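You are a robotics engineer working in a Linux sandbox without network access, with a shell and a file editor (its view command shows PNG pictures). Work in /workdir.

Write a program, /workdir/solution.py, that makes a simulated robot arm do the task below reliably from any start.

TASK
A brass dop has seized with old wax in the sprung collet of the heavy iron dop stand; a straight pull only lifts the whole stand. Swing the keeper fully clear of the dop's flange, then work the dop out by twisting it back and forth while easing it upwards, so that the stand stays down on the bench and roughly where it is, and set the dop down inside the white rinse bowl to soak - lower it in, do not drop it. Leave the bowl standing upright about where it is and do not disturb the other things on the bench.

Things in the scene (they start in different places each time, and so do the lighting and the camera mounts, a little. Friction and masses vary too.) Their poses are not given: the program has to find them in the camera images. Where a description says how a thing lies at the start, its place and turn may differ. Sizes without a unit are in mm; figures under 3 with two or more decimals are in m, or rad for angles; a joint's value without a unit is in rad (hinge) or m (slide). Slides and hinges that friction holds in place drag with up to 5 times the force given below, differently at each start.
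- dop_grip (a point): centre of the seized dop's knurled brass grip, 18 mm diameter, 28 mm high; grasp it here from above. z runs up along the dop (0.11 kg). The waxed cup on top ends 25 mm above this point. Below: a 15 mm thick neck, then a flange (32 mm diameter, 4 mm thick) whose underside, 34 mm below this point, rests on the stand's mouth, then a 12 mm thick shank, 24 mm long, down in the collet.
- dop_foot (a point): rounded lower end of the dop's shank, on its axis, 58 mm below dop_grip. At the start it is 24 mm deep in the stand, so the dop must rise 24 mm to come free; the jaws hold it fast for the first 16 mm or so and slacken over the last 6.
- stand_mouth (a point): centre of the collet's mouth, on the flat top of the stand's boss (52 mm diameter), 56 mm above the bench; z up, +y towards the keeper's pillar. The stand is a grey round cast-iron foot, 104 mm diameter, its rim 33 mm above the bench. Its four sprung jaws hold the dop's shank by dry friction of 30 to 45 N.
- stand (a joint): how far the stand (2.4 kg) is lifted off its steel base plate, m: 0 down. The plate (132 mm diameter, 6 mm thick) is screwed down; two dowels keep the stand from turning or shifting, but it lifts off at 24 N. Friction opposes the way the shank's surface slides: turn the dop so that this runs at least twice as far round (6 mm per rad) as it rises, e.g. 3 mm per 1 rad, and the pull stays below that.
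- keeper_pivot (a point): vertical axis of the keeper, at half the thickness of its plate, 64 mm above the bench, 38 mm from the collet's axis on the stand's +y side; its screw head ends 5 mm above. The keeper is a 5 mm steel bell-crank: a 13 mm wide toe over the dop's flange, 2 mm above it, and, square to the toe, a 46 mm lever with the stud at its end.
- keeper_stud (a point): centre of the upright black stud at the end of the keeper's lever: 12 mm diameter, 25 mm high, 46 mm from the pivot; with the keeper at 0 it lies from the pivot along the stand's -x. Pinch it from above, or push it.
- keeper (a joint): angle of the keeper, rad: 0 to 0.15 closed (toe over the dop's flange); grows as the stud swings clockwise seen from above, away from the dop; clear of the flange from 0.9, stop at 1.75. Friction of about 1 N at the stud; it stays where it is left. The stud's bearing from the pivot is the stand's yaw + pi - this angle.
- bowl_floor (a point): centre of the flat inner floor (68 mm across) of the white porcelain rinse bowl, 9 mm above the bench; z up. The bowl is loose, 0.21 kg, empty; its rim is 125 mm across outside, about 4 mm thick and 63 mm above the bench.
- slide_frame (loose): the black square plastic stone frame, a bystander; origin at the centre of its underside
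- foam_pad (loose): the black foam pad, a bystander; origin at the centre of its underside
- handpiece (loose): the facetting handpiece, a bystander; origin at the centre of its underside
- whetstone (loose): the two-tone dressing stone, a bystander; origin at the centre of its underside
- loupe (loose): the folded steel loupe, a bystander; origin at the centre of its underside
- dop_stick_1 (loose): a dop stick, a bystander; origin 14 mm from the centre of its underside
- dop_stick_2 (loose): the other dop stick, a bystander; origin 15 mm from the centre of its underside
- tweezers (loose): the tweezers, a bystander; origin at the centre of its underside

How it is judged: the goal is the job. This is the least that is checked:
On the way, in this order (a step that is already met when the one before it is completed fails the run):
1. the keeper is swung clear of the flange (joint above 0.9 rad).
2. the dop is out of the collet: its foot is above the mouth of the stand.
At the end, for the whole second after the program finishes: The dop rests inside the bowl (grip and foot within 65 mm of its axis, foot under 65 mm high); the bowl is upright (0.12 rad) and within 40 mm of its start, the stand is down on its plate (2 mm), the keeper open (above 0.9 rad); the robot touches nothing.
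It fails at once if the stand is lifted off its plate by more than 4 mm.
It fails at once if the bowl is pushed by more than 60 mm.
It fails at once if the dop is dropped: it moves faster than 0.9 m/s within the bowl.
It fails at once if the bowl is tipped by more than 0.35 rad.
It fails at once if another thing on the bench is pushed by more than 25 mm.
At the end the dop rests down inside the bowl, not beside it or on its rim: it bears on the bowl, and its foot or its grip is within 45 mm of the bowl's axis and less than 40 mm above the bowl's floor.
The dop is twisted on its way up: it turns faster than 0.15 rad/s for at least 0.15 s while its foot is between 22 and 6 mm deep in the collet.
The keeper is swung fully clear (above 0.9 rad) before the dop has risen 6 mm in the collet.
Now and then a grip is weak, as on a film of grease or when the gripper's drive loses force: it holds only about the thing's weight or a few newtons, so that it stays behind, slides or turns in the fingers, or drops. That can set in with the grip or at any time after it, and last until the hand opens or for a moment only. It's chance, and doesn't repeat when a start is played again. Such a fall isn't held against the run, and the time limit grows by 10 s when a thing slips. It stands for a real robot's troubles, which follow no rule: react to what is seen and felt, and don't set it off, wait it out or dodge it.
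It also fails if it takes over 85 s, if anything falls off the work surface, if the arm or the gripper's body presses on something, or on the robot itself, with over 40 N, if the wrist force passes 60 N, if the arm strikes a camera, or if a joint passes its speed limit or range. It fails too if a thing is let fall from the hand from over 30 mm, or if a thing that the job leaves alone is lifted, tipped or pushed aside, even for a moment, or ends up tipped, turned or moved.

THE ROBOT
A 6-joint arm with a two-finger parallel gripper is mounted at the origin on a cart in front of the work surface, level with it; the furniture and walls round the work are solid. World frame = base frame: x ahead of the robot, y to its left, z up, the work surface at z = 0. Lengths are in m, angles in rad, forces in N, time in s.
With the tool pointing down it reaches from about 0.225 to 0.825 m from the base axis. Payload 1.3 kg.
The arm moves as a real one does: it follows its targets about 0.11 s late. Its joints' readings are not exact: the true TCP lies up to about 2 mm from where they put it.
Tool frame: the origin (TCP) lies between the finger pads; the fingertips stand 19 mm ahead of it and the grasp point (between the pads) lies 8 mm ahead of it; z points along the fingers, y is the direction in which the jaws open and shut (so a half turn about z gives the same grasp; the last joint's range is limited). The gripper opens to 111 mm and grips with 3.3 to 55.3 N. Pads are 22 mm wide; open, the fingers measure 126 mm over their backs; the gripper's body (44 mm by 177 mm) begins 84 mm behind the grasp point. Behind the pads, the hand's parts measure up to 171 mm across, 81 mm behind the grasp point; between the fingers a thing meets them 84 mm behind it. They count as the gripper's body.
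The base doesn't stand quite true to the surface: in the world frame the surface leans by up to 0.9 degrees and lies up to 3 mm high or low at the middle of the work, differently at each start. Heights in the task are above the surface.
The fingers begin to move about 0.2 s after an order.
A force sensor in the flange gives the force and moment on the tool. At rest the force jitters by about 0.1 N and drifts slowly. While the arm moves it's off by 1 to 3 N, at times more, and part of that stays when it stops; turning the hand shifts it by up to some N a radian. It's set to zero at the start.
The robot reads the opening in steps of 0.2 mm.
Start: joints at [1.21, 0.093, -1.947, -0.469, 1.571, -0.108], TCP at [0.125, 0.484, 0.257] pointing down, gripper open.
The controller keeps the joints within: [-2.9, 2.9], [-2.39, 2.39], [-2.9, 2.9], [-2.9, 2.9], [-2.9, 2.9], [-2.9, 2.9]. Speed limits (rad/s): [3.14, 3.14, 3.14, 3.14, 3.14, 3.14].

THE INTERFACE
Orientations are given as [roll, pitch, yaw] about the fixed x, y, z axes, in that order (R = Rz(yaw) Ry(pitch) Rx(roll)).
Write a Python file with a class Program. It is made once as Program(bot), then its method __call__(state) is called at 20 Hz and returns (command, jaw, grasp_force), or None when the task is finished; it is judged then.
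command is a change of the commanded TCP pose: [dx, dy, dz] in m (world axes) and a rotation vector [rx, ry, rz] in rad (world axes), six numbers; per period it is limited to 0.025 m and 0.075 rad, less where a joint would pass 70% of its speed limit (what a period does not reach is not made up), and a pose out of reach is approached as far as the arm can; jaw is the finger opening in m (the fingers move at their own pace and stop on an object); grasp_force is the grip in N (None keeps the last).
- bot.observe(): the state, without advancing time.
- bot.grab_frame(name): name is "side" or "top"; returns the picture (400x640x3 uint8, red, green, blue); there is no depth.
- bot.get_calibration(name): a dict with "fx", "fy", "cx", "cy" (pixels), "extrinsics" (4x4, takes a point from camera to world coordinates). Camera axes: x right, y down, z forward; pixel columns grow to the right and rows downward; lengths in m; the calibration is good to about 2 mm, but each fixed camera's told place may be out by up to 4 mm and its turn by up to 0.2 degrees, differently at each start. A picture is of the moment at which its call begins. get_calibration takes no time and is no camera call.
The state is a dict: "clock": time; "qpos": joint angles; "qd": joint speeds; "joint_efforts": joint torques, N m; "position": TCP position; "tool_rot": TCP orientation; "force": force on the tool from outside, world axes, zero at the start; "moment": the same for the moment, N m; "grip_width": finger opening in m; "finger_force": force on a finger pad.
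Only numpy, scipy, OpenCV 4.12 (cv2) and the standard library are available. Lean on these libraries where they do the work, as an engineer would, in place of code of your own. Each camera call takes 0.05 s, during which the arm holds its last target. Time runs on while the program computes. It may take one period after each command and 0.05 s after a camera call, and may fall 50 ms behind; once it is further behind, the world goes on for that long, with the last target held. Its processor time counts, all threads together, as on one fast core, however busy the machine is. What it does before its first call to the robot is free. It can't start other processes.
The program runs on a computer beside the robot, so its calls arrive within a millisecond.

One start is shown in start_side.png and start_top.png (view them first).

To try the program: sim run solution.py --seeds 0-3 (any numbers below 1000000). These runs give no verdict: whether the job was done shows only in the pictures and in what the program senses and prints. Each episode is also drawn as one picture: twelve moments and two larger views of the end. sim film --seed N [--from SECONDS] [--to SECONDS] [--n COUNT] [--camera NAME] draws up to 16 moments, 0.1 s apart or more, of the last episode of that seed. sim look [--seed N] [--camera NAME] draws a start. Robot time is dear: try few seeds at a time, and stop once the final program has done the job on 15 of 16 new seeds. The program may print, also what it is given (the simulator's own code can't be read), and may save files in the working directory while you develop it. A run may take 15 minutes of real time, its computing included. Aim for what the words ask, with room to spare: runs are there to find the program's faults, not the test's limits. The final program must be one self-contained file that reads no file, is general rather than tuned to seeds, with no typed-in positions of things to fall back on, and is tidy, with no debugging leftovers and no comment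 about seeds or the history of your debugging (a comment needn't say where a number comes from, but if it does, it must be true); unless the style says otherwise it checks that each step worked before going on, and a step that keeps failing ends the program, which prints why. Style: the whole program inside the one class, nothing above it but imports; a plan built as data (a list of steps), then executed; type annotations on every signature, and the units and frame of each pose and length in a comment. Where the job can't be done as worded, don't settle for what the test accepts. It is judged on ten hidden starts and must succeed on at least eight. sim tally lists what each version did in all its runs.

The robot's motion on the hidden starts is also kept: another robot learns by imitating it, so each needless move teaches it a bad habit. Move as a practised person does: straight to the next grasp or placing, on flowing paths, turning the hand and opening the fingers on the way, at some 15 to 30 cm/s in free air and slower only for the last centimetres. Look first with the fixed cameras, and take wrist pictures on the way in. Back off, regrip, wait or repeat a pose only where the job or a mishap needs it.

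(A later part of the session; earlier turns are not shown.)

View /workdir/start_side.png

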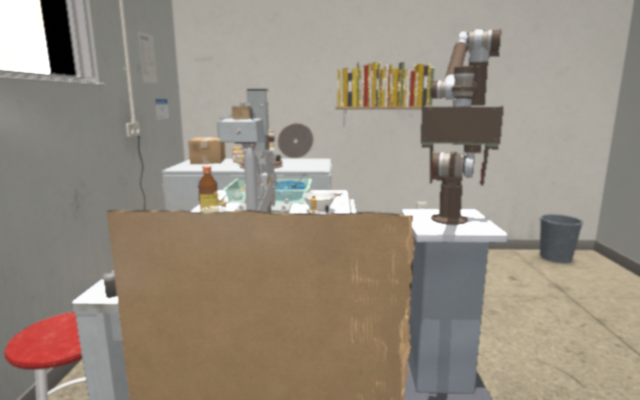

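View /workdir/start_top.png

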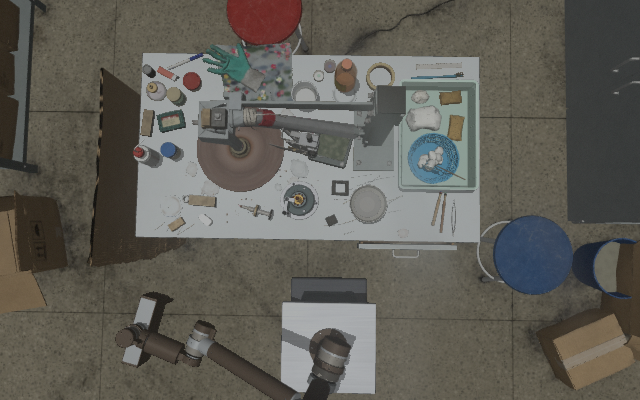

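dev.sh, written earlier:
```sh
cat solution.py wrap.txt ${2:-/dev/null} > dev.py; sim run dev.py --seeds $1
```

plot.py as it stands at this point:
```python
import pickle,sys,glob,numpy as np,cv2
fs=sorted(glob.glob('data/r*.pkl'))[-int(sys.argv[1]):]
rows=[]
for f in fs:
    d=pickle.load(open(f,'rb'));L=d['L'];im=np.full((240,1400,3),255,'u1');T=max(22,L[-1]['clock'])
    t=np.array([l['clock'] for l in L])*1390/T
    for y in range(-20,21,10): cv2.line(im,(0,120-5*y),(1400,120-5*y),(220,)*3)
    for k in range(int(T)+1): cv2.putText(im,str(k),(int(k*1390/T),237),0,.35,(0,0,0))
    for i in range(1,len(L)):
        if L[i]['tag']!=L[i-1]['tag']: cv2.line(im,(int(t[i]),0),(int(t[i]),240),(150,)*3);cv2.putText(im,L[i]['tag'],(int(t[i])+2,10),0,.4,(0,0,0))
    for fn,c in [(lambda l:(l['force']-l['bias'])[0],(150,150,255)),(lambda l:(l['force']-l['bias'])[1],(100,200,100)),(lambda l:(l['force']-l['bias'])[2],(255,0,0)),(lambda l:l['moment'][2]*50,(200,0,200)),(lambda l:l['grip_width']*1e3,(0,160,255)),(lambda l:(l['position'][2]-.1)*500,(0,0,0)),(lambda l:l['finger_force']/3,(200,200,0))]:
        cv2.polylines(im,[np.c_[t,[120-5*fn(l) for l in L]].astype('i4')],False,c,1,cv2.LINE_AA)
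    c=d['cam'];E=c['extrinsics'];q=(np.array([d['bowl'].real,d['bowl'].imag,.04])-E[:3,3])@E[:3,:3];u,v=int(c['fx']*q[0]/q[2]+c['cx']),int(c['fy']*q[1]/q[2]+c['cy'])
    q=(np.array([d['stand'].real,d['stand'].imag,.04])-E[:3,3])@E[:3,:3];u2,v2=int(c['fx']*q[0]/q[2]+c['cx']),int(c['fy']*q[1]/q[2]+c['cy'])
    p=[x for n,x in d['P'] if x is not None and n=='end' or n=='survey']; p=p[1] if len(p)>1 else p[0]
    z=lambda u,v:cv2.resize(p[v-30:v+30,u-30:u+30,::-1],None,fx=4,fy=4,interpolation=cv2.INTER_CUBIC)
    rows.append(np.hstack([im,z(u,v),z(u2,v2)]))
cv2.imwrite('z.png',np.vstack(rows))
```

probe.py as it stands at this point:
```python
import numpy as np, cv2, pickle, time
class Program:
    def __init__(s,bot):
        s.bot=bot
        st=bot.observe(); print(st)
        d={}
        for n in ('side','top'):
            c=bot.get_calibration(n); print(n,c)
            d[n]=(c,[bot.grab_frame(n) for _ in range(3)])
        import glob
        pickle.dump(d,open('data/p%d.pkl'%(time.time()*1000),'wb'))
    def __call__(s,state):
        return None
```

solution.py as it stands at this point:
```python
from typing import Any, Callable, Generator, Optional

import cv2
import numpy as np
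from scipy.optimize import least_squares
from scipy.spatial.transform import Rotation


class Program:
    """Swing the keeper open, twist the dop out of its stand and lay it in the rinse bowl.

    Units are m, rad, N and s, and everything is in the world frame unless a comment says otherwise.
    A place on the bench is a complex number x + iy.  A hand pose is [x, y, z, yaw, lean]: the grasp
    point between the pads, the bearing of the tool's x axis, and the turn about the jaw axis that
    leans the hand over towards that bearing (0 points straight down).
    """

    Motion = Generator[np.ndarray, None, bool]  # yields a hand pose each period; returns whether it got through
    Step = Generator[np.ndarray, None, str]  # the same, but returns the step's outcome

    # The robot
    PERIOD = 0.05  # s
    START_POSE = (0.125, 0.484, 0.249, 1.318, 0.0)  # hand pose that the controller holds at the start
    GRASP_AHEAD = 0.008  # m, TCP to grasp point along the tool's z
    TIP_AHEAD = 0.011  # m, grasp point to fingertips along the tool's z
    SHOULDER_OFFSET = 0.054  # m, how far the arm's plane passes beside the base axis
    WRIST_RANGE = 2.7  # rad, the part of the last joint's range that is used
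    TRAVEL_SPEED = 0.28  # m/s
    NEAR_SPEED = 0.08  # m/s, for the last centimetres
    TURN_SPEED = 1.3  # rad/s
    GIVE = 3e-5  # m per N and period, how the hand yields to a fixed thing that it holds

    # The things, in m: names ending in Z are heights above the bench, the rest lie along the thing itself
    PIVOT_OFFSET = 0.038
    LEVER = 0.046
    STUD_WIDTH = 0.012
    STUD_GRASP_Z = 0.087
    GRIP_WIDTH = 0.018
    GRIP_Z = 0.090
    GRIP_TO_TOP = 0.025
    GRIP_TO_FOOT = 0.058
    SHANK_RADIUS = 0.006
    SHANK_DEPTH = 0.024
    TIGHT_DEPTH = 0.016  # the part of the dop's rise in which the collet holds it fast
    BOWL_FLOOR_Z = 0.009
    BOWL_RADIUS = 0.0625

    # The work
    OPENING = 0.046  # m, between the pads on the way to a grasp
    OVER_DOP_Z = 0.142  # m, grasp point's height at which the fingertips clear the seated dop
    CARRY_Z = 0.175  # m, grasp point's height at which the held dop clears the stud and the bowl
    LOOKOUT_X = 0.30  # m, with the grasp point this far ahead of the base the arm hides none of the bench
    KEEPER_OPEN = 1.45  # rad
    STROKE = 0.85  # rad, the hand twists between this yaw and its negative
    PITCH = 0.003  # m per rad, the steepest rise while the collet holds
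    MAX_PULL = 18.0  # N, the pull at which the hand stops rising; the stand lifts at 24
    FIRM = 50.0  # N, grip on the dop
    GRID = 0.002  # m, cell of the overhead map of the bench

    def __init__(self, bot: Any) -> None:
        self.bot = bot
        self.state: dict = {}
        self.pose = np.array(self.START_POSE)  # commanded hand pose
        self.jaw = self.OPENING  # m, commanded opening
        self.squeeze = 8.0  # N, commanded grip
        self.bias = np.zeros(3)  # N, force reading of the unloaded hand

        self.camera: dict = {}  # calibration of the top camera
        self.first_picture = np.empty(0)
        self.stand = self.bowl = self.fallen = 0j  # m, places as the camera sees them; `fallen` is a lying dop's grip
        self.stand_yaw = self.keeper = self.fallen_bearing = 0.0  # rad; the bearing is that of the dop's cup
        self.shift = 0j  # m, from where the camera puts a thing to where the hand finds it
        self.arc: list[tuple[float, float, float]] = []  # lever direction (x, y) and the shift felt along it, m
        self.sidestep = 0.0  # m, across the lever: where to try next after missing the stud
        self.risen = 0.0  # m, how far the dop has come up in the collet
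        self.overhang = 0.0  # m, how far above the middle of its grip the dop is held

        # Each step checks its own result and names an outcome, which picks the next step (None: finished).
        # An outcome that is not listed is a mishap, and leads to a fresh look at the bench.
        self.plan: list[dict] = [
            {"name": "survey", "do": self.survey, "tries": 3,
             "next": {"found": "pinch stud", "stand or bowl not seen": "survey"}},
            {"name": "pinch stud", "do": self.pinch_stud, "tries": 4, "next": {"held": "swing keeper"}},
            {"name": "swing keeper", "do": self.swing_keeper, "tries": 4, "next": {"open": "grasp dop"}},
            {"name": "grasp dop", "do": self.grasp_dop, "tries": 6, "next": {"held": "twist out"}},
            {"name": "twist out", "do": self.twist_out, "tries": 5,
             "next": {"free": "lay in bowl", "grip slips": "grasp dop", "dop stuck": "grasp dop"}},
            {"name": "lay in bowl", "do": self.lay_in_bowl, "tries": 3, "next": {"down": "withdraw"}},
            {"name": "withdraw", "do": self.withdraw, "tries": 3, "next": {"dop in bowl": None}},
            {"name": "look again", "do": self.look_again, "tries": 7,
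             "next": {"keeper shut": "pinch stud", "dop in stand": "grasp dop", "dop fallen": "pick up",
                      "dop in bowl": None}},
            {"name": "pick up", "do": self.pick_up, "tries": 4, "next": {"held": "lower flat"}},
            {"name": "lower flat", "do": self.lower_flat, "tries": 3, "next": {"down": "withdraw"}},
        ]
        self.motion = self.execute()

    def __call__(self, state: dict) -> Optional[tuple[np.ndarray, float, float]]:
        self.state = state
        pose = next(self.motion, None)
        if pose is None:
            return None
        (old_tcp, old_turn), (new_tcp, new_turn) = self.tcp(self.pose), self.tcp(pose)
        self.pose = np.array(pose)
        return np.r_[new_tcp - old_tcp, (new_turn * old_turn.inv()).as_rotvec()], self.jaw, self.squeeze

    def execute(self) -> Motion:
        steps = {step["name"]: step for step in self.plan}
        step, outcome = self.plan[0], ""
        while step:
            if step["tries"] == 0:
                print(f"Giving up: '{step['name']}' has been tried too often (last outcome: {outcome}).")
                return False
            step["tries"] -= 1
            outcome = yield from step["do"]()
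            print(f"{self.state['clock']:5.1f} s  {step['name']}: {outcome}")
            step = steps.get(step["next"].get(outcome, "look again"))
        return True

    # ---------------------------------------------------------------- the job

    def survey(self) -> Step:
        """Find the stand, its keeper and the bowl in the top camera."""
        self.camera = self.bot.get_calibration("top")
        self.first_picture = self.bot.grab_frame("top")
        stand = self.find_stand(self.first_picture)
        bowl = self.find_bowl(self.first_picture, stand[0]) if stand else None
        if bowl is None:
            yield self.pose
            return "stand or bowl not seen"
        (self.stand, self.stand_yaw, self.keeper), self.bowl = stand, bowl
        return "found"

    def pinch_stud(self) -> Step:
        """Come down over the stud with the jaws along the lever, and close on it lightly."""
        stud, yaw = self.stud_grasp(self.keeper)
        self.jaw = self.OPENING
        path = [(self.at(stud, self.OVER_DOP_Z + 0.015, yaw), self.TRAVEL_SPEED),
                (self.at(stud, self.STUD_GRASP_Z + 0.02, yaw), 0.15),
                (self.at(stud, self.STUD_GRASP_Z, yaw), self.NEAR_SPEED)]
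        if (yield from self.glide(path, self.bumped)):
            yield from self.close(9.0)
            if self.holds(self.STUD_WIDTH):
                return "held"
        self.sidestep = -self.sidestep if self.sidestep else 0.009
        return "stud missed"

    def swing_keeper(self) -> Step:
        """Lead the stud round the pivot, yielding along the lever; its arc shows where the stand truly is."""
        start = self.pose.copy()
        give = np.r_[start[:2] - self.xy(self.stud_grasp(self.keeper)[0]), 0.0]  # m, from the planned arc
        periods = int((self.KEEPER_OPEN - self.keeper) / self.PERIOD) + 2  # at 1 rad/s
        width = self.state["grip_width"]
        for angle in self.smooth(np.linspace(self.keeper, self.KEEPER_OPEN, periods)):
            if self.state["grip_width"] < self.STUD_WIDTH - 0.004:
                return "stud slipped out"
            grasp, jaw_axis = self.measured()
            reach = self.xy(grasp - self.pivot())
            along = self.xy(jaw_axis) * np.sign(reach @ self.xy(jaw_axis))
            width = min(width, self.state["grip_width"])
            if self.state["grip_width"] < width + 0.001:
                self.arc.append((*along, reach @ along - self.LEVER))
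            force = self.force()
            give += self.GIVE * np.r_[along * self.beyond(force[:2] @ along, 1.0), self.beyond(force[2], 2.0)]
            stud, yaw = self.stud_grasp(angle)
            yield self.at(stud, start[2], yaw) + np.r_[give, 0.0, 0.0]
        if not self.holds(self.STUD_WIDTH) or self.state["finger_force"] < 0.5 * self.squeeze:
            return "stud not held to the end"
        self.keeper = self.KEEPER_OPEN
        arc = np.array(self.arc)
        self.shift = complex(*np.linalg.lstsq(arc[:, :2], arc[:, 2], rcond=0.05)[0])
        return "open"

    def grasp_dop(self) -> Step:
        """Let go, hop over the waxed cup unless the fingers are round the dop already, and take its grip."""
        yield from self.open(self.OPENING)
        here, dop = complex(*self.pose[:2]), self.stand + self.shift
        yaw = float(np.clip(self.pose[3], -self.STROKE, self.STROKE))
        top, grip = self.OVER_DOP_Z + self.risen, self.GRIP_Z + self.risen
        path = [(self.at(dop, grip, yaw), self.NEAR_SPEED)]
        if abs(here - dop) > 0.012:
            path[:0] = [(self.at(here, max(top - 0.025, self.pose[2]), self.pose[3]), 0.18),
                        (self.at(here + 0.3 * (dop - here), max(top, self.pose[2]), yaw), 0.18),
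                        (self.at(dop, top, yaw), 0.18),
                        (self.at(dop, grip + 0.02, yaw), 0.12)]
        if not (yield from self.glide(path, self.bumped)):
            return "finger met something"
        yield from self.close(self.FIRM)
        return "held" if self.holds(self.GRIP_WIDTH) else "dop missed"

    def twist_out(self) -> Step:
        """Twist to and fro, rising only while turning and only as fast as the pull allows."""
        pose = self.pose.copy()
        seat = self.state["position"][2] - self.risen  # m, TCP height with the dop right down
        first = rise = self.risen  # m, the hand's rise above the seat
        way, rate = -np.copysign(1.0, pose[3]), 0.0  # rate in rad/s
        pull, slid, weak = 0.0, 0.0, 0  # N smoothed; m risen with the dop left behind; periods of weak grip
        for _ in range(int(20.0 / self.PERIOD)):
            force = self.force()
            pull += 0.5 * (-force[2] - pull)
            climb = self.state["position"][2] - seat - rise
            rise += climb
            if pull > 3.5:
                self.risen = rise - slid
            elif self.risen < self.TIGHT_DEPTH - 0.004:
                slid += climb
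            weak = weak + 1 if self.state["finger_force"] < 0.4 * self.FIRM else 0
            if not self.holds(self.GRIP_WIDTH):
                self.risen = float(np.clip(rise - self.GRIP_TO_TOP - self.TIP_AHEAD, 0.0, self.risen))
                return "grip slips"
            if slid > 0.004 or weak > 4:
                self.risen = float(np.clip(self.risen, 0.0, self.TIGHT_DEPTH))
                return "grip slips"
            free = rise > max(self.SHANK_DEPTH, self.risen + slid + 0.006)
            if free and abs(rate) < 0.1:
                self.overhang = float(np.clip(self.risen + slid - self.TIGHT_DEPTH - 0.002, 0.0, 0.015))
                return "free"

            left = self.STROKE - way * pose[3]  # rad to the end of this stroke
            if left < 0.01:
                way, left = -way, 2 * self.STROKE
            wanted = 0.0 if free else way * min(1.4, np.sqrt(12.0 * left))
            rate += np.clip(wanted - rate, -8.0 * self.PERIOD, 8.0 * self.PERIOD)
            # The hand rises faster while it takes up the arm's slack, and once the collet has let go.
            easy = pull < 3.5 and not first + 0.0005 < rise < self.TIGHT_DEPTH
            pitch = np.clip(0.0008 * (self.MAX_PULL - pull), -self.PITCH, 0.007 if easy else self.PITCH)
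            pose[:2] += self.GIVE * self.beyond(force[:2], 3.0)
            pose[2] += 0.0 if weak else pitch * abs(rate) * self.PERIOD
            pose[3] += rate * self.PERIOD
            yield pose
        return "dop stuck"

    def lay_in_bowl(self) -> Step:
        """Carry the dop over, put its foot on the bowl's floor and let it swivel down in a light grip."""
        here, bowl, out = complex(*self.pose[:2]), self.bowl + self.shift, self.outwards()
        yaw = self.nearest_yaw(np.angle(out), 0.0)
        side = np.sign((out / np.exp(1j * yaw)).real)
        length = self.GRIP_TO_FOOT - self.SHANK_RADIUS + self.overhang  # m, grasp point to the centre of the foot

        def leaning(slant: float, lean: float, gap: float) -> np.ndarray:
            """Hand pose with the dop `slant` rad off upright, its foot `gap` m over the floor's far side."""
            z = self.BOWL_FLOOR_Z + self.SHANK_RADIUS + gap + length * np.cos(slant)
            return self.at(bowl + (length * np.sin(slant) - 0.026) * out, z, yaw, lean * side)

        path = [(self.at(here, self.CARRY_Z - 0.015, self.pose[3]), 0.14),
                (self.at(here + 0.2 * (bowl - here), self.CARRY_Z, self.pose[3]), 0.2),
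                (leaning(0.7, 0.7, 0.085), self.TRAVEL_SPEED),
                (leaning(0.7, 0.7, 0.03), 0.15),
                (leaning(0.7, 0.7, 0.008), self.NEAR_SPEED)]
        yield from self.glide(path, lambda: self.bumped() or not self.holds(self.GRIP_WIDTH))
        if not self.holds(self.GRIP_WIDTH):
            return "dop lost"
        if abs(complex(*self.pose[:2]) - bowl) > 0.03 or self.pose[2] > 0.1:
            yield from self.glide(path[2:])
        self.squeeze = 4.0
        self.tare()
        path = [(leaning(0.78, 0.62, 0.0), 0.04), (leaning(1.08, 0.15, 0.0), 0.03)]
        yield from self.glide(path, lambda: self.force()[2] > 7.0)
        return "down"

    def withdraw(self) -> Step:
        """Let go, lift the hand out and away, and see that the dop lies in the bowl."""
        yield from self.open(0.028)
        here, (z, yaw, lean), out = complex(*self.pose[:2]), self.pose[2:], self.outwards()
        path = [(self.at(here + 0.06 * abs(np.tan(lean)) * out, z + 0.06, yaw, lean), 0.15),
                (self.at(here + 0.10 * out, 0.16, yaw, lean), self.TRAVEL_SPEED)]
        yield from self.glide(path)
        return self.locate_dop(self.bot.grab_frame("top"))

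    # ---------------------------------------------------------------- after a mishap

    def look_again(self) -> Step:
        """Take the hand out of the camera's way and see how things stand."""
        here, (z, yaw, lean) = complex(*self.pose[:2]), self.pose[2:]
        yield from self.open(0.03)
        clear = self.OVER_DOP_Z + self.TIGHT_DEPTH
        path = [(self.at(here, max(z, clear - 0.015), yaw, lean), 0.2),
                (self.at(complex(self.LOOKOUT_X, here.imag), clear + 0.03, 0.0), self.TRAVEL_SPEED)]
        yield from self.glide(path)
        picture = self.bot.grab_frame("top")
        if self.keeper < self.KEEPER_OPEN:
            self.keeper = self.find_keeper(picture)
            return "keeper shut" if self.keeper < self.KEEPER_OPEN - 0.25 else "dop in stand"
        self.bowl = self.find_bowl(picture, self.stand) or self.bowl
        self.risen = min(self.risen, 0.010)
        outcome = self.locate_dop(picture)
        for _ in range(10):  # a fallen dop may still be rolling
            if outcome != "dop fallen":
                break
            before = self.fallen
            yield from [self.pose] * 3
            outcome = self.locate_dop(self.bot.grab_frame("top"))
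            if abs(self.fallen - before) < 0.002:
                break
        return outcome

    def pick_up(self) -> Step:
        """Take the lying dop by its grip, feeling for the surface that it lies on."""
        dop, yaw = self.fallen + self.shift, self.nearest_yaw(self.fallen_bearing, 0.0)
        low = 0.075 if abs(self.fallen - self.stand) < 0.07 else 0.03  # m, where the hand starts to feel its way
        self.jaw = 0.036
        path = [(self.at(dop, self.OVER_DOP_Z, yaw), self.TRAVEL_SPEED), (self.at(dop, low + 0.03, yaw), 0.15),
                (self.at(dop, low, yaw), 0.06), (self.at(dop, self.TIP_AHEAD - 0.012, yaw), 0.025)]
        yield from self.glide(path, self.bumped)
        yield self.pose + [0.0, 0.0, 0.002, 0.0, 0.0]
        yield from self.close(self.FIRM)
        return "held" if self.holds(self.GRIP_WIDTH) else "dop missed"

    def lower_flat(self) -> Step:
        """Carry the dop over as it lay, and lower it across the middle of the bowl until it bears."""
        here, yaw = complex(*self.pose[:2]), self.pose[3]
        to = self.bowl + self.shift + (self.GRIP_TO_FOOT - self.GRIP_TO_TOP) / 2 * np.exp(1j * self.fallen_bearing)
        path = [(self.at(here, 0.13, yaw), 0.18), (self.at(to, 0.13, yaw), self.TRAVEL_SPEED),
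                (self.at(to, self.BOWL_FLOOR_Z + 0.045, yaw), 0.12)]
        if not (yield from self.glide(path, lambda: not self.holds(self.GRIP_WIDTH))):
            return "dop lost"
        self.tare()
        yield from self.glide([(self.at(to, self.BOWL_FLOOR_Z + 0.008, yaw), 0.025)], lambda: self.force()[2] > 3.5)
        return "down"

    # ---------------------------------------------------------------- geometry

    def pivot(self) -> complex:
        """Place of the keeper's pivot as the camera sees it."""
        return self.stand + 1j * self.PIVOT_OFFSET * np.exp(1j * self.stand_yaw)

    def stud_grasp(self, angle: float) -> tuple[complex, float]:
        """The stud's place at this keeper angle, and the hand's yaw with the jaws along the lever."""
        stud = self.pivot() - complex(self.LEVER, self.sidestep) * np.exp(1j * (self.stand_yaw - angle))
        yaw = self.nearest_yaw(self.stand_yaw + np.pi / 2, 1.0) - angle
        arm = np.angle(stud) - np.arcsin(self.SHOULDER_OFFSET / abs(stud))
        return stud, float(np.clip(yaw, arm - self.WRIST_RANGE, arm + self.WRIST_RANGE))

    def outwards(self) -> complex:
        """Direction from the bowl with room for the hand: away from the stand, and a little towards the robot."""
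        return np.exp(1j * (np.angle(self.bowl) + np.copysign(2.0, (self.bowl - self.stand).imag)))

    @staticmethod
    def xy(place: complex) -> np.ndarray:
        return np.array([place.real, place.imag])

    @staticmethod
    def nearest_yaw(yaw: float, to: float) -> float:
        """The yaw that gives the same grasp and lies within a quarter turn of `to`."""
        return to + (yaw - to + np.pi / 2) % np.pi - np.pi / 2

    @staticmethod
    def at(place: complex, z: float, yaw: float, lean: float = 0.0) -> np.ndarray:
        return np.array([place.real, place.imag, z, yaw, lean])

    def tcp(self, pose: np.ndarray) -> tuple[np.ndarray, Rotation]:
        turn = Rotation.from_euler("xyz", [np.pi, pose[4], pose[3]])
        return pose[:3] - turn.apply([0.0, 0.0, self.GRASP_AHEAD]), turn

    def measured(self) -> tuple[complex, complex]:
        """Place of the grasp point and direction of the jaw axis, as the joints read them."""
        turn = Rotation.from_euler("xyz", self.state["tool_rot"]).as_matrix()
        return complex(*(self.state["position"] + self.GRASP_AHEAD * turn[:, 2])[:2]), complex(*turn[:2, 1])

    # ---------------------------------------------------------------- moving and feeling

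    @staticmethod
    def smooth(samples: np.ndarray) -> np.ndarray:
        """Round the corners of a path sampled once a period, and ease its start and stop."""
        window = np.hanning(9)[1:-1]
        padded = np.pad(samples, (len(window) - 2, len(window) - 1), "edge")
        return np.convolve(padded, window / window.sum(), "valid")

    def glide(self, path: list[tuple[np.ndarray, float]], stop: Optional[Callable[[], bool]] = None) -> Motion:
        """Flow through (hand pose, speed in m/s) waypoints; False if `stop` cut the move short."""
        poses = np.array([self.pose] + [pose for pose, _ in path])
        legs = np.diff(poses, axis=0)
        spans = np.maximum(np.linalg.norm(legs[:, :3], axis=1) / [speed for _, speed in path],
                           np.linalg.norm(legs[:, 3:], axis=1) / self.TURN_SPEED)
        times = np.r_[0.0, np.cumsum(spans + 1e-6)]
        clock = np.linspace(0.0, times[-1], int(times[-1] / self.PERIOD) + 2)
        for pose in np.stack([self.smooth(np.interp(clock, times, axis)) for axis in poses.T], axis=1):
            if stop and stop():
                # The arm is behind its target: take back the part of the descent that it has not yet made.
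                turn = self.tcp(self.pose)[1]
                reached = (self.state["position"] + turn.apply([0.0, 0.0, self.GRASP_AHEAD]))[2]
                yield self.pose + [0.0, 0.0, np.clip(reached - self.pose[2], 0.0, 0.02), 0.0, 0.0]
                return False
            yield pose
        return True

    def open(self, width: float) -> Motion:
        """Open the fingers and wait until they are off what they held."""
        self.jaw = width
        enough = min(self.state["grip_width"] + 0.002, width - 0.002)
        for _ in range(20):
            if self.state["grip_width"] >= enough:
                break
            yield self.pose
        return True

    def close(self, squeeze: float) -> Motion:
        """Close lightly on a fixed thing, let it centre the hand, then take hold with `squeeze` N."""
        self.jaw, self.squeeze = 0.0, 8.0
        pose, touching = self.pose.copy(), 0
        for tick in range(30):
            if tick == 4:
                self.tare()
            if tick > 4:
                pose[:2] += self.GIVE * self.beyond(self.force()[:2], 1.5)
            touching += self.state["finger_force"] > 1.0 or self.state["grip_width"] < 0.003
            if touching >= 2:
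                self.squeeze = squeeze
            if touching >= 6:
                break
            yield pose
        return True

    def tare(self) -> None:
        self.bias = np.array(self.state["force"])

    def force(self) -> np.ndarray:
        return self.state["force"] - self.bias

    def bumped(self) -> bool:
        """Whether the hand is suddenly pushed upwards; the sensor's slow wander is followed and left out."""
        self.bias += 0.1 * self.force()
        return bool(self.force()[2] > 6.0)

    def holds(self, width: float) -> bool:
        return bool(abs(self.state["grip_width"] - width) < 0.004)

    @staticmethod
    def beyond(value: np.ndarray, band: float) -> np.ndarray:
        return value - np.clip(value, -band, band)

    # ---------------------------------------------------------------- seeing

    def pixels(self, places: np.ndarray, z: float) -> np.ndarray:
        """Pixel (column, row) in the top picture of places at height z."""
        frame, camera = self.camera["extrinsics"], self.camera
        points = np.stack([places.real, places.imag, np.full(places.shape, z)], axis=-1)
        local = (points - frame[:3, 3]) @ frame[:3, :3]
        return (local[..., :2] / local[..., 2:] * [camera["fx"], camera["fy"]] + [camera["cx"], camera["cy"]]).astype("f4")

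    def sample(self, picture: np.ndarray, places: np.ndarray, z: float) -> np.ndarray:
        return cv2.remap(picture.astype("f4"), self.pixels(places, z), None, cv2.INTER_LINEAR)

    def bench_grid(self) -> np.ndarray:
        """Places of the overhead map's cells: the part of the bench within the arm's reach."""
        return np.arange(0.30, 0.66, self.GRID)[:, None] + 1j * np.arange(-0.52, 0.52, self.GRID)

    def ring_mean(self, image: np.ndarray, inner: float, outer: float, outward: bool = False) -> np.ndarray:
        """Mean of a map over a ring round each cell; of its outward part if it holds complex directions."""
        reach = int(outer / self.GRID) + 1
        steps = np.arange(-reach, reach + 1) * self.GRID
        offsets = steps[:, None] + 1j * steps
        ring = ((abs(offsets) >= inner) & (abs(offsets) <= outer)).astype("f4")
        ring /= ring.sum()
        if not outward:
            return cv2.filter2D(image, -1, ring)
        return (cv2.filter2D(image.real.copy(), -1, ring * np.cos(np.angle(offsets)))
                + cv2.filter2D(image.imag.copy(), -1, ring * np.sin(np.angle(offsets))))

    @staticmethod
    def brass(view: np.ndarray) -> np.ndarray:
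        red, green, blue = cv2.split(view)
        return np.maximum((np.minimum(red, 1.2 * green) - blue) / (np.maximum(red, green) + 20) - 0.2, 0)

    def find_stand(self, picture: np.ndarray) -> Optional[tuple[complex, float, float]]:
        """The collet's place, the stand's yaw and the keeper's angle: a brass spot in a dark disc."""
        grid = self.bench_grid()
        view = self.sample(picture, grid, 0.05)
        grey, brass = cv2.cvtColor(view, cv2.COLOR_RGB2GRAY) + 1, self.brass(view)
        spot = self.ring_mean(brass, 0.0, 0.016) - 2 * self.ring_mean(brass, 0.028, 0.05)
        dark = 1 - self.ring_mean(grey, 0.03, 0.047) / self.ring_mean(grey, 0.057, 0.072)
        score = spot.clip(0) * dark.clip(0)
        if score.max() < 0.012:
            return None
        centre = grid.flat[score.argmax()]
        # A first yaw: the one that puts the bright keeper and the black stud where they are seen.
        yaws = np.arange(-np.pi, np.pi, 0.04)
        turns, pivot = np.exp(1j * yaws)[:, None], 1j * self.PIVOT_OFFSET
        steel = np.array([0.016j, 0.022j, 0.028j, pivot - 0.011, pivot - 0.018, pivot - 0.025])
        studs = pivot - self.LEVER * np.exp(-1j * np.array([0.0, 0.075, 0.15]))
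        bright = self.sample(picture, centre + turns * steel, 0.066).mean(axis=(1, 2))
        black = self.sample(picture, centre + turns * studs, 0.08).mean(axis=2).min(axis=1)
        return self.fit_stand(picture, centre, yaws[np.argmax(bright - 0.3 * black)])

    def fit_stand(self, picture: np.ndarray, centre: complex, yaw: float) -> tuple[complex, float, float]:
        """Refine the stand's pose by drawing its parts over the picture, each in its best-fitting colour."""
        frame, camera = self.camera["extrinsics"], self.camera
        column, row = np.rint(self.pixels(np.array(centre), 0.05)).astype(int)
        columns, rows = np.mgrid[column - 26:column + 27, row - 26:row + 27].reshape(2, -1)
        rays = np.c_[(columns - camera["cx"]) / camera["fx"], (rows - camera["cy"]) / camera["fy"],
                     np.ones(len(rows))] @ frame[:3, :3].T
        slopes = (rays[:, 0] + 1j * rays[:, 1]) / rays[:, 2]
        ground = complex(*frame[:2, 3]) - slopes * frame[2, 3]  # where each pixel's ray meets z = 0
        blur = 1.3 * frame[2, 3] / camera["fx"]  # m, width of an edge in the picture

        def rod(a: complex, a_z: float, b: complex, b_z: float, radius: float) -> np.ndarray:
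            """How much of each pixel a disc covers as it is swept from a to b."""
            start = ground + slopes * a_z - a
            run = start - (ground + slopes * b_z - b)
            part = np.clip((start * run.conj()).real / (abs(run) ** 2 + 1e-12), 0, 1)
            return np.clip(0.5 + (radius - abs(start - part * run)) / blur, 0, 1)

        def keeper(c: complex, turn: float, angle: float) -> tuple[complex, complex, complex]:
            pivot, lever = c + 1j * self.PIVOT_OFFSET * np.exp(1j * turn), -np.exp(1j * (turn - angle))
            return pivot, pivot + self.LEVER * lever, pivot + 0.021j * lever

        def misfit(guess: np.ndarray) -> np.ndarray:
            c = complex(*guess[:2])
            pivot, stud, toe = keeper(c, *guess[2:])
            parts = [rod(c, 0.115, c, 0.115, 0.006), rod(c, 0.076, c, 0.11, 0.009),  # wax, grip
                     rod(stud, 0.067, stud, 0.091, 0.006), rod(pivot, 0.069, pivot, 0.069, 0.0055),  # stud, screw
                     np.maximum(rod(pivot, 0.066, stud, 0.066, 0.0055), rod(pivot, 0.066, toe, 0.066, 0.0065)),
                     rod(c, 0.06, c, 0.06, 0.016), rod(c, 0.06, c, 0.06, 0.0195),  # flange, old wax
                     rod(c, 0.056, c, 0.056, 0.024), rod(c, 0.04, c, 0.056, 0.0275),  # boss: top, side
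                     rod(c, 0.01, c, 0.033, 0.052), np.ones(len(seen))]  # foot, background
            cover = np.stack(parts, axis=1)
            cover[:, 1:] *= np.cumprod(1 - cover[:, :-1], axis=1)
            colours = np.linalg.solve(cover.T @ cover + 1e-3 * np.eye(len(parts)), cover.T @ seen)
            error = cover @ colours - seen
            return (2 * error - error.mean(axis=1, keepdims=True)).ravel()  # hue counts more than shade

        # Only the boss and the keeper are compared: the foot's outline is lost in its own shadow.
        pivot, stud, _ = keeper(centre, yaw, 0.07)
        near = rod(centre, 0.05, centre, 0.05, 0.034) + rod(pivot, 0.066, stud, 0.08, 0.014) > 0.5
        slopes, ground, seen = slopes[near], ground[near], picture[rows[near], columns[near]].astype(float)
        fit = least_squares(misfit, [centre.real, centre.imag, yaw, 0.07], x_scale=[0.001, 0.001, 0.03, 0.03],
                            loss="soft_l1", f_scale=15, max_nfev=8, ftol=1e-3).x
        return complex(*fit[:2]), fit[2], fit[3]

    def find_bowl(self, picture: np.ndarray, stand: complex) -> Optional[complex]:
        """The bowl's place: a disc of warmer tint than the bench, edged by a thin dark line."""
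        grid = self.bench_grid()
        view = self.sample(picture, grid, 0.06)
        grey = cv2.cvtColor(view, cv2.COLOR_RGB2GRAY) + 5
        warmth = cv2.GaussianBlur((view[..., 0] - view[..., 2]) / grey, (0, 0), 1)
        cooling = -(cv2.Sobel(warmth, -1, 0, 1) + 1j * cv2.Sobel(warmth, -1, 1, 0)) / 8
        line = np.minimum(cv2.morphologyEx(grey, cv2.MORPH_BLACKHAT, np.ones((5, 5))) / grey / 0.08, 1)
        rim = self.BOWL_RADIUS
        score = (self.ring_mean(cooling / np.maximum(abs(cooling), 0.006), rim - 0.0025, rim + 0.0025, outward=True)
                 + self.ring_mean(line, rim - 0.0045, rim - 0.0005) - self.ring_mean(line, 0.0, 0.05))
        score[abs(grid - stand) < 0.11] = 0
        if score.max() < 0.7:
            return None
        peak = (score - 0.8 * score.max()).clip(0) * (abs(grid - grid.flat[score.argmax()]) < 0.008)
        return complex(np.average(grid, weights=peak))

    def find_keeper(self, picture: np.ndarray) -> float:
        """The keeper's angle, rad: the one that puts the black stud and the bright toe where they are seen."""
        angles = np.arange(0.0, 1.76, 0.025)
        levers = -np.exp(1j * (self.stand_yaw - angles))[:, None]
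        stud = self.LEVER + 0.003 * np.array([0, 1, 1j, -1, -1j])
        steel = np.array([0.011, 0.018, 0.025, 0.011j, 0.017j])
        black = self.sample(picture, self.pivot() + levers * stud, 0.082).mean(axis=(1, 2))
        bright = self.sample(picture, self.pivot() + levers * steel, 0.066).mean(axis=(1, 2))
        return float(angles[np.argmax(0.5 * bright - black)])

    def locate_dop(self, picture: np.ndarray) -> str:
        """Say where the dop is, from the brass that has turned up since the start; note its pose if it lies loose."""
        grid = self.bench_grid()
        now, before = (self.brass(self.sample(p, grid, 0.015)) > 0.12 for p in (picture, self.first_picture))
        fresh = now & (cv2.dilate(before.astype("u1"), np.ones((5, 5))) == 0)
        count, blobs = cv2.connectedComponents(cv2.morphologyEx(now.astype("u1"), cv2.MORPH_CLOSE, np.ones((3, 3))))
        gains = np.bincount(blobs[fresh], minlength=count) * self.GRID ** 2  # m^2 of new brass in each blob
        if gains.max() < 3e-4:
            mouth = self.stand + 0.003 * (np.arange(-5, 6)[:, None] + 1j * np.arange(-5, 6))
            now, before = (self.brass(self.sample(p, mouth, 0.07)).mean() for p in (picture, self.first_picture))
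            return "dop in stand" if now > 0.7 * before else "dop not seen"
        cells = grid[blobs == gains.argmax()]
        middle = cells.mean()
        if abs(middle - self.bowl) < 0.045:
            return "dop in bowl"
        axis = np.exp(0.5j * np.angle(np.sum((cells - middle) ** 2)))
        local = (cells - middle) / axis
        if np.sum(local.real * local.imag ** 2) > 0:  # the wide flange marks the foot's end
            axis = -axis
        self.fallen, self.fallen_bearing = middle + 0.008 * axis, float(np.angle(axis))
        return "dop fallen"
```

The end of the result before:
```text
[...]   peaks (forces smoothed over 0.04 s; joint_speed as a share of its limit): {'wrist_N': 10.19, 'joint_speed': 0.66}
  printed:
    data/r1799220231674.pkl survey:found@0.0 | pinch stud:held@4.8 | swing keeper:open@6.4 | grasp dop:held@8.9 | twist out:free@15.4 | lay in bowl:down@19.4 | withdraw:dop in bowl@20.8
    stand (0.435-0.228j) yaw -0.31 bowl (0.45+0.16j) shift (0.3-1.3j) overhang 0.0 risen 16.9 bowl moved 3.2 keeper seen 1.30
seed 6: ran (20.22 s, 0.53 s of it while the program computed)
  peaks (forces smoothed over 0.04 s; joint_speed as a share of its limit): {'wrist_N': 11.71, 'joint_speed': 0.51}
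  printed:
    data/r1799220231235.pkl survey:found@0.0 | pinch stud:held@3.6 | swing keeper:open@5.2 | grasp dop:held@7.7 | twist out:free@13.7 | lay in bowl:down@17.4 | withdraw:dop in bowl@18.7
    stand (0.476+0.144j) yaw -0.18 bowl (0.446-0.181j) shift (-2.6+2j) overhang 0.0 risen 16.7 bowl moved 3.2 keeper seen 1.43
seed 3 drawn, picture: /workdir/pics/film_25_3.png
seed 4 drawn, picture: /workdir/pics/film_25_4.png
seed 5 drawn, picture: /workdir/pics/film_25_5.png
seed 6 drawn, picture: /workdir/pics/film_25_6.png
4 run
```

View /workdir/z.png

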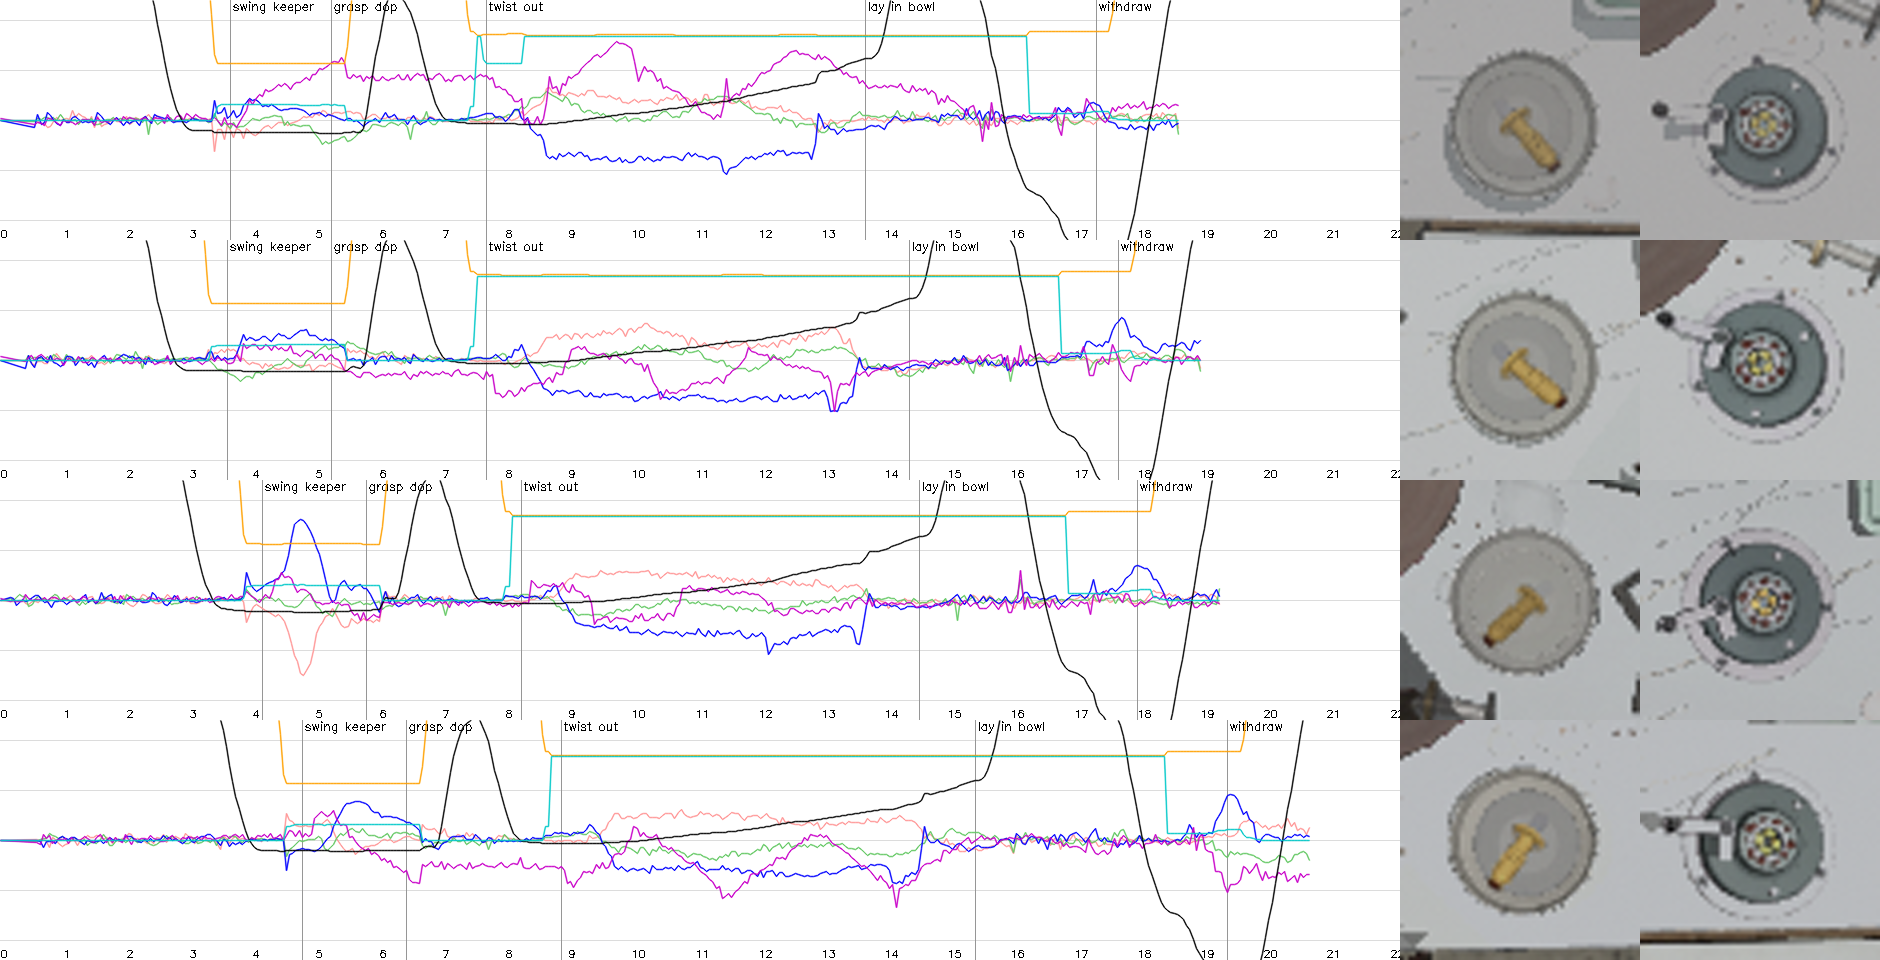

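```bash
cd /workdir; cat > js.py <<'E'
import pickle,glob,sys,numpy as np
for f in sorted(glob.glob('data/r*.pkl'))[-int(sys.argv[1]):]:
    L=pickle.load(open(f,'rb'))['L'];q=np.abs([l['qd'] for l in L]);i,j=np.unravel_index(q.argmax(),q.shape);Q=np.array([l['qpos'] for l in L])
    print(L[i]['tag'],'%.1f'%L[i]['clock'],'joint',j+1,'%.2f'%q.max(),'range',Q.min(0).round(2),Q.max(0).round(2),'end err',((L[-1]['position']-L[-1]['tcp'])*1e3).round(0))
E
python3 js.py 8
python3 - <<'E'
s=open('/workdir/solution.py').read()
s=s.replace("KEEPER_OPEN = 1.45","KEEPER_OPEN = 1.5").replace("self.force()[2] > 7.0","self.force()[2] > 6.0")
s=s.replace("""            elif self.risen < self.TIGHT_DEPTH - 0.004:
                slid += climb""","""            elif self.risen < self.TIGHT_DEPTH - 0.004 and self.slips < 2:
                slid += climb  # no pull where the collet is tight; after two regrips, trust that it is just slack""")
s=s.replace("""            if slid > 0.004 or weak > 4:
""","""            if slid > 0.004 or weak > 4:
                self.slips += slid > 0.004
""")
s=s.replace("""        self.overhang = 0.0  # m,""","""        self.slips = 0  # how often the hand has risen without feeling the dop's pull
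        self.overhang = 0.0  # m,""")
open('/workdir/solution.py','w').write(s)
E
cat > f_a.txt <<'E'
    # weak drive at the stud, then a grease-like slip (force reading stays high) half way up
    def __call__(s,state):
        if getattr(s,'gr',0)==1: state=dict(state,finger_force=50.)
        return s._c(state)
    def fault(s,r):
        if s.tag=='swing keeper' and not hasattr(s,'t0'): s.t0=s.state['clock']
        if s.tag=='swing keeper' and .4<s.state['clock']-s.t0<.9: return r[0],.016,r[2]
        if s.tag=='twist out' and s.risen>.005 and not hasattr(s,'gr'): s.gr=1
        if getattr(s,'gr',0)==1:
            if r[1]>0: s.gr=2
            else: return r[0],r[1],3.3
        if s.tag=='twist out' and s.risen>.011 and not hasattr(s,'wk') and s.gr==2: s.wk=1
        if getattr(s,'wk',0)==1:
            if r[1]>0: s.wk=2
            else: return r[0],r[1],3.3
        return r
E
sed -i 's/    def __call__(s,state):\n        r=super/XX/' wrap.txt; python3 - <<'E'
w=open('/workdir/wrap.txt').read()
w=w.replace("    def __call__(s,state):\n        r=super().__call__(state)","    def __call__(s,state): return s._c(state)\n    def _c(s,state):\n        r=_Base.__call__(s,state)")
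open('/workdir/wrap.txt','w').write(w)
E
cat > f_c.txt <<'E'
    def fault(s,r):
        if s.tag=='lay in bowl' and not hasattr(s,'t0') and abs(complex(*s.pose[:2])-s.stand)>.09: s.t0=s.state['clock']
        if hasattr(s,'t0') and s.state['clock']-s.t0<.25: return r[0],.024,r[2]
        return r
E
sh dev.sh 7 f_a.txt; sh dev.sh 8-9 f_c.txt; python3 plot.py 3
```

View /workdir/z.png

```text
lay in bowl 16.6 joint 6 1.66 range [-0.4  -0.27 -2.44 -1.57  0.9  -1.96] [ 1.21  0.7  -1.95 -0.46  1.58  1.34] end err [ 2. -6. -8.]
lay in bowl 15.1 joint 6 1.51 range [-0.76  0.09 -2.52 -1.42  1.56 -1.58] [ 1.21  0.55 -1.95 -0.46  2.26  1.26] end err [ 3.  5. -9.]
twist out 13.9 joint 6 1.46 range [-0.63 -0.43 -2.53 -1.64  0.91 -2.71] [ 1.21  0.67 -1.95 -0.46  1.58  1.31] end err [ 2. -2. -7.]
twist out 13.0 joint 6 1.45 range [-0.76  0.09 -2.51 -1.42  1.56 -1.59] [ 1.21  0.55 -1.95 -0.46  2.27  1.26] end err [ 3.  4. -8.]
lay in bowl 15.3 joint 6 1.58 range [-0.82  0.02 -2.45 -1.41  1.56 -1.57] [ 1.21  0.55 -1.95 -0.46  2.26  1.02] end err [ 2.  1. -5.]
twist out 13.8 joint 6 1.45 range [-0.71  0.05 -2.38 -1.39  1.56 -1.58] [ 1.21  0.56 -1.94 -0.46  2.26  1.04] end err [ 1.  2. -6.]
twist out 14.0 joint 6 1.45 range [-0.4  -0.27 -2.44 -1.55  0.9  -1.96] [ 1.21  0.69 -1.95 -0.46  1.58  1.3 ] end err [ 2. -2. -6.]
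lay in bowl 17.5 joint 6 2.04 range [-0.6  -0.36 -2.55 -1.76  0.9  -1.66] [ 1.21  0.66 -1.95 -0.46  1.69  1.32] end err [ 2. -4. -7.]
seed 7: ran (32.92 s, 0.12 s of it while the program computed)
  peaks (forces smoothed over 0.04 s; joint_speed as a share of its limit): {'wrist_N': 20.46, 'joint_speed': 0.5}
  printed:
    data/r1799220427045.pkl survey:found@0.0 | pinch stud:held@4.1 | swing keeper:stud slipped out@5.3 | look again:keeper shut@6.8 | pinch stud:held@9.2 | swing keeper:open@10.9 | grasp dop:held@13.4 | twist out:grip slips@18.4 | grasp dop:held@19.8 | twist out:grip slips@20.1 | grasp dop:held@21.4 | twist out:free@25.9 | lay in bowl:down@30.1 | withdraw:dop in bowl@31.4
    stand (0.445-0.15j) yaw -0.39 bowl (0.455+0.365j) shift (-4.5-1.5j) overhang 4.5 risen 22.6 bowl moved 3.7 keeper seen 1.30
seed 7 drawn, picture: /workdir/pics/film_26_7.png
1 run
seed 8: ran (26.02 s, 0.17 s of it while the program computed)
  peaks (forces smoothed over 0.04 s; joint_speed as a share of its limit): {'wrist_N': 22.35, 'joint_speed': 0.53}
  printed:
    data/r1799220536241.pkl survey:found@0.0 | pinch stud:held@3.0 | swing keeper:open@4.8 | grasp dop:held@7.3 | twist out:free@13.2 | lay in bowl:dop lost@14.5 | look again:dop fallen@15.9 | pick up:held@19.4 | lower flat:down@23.1 | withdraw:dop in bowl@24.5
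    stand (0.442+0.297j) yaw 0.39 bowl (0.446-0.177j) shift (-0.7+0.6j) overhang 0.0 risen 10.0 bowl moved 1.7 keeper seen 1.45
seed 9: ran (21.79 s, 0.64 s of it while the program computed)
  peaks (forces smoothed over 0.04 s; joint_speed as a share of its limit): {'wrist_N': 17.45, 'joint_speed': 0.46}
  printed:
    Giving up: 'look again' has been tried too often (last outcome: dop not seen).
    data/r1799220536208.pkl survey:found@0.0 | pinch stud:held@4.2 | swing keeper:open@5.9 | grasp dop:held@8.4 | twist out:free@15.1 | lay in bowl:dop lost@16.2 | look again:dop not seen@17.5 | look again:dop not seen@17.9 | look again:dop not seen@18.3 | look again:dop not seen@18.7 | look again:dop not seen@19.1 | look again:dop not seen@19.6 | look again:dop not seen@20.1
    stand (0.467-0.157j) yaw 0.38 bowl (0.452+0.175j) shift (-6-0.4j) overhang 0.0 risen 10.0 bowl moved 1.1 keeper seen 1.45
seed 8 drawn, picture: /workdir/pics/film_28_8.png
seed 9 drawn, picture: /workdir/pics/film_28_9.png
2 run
```

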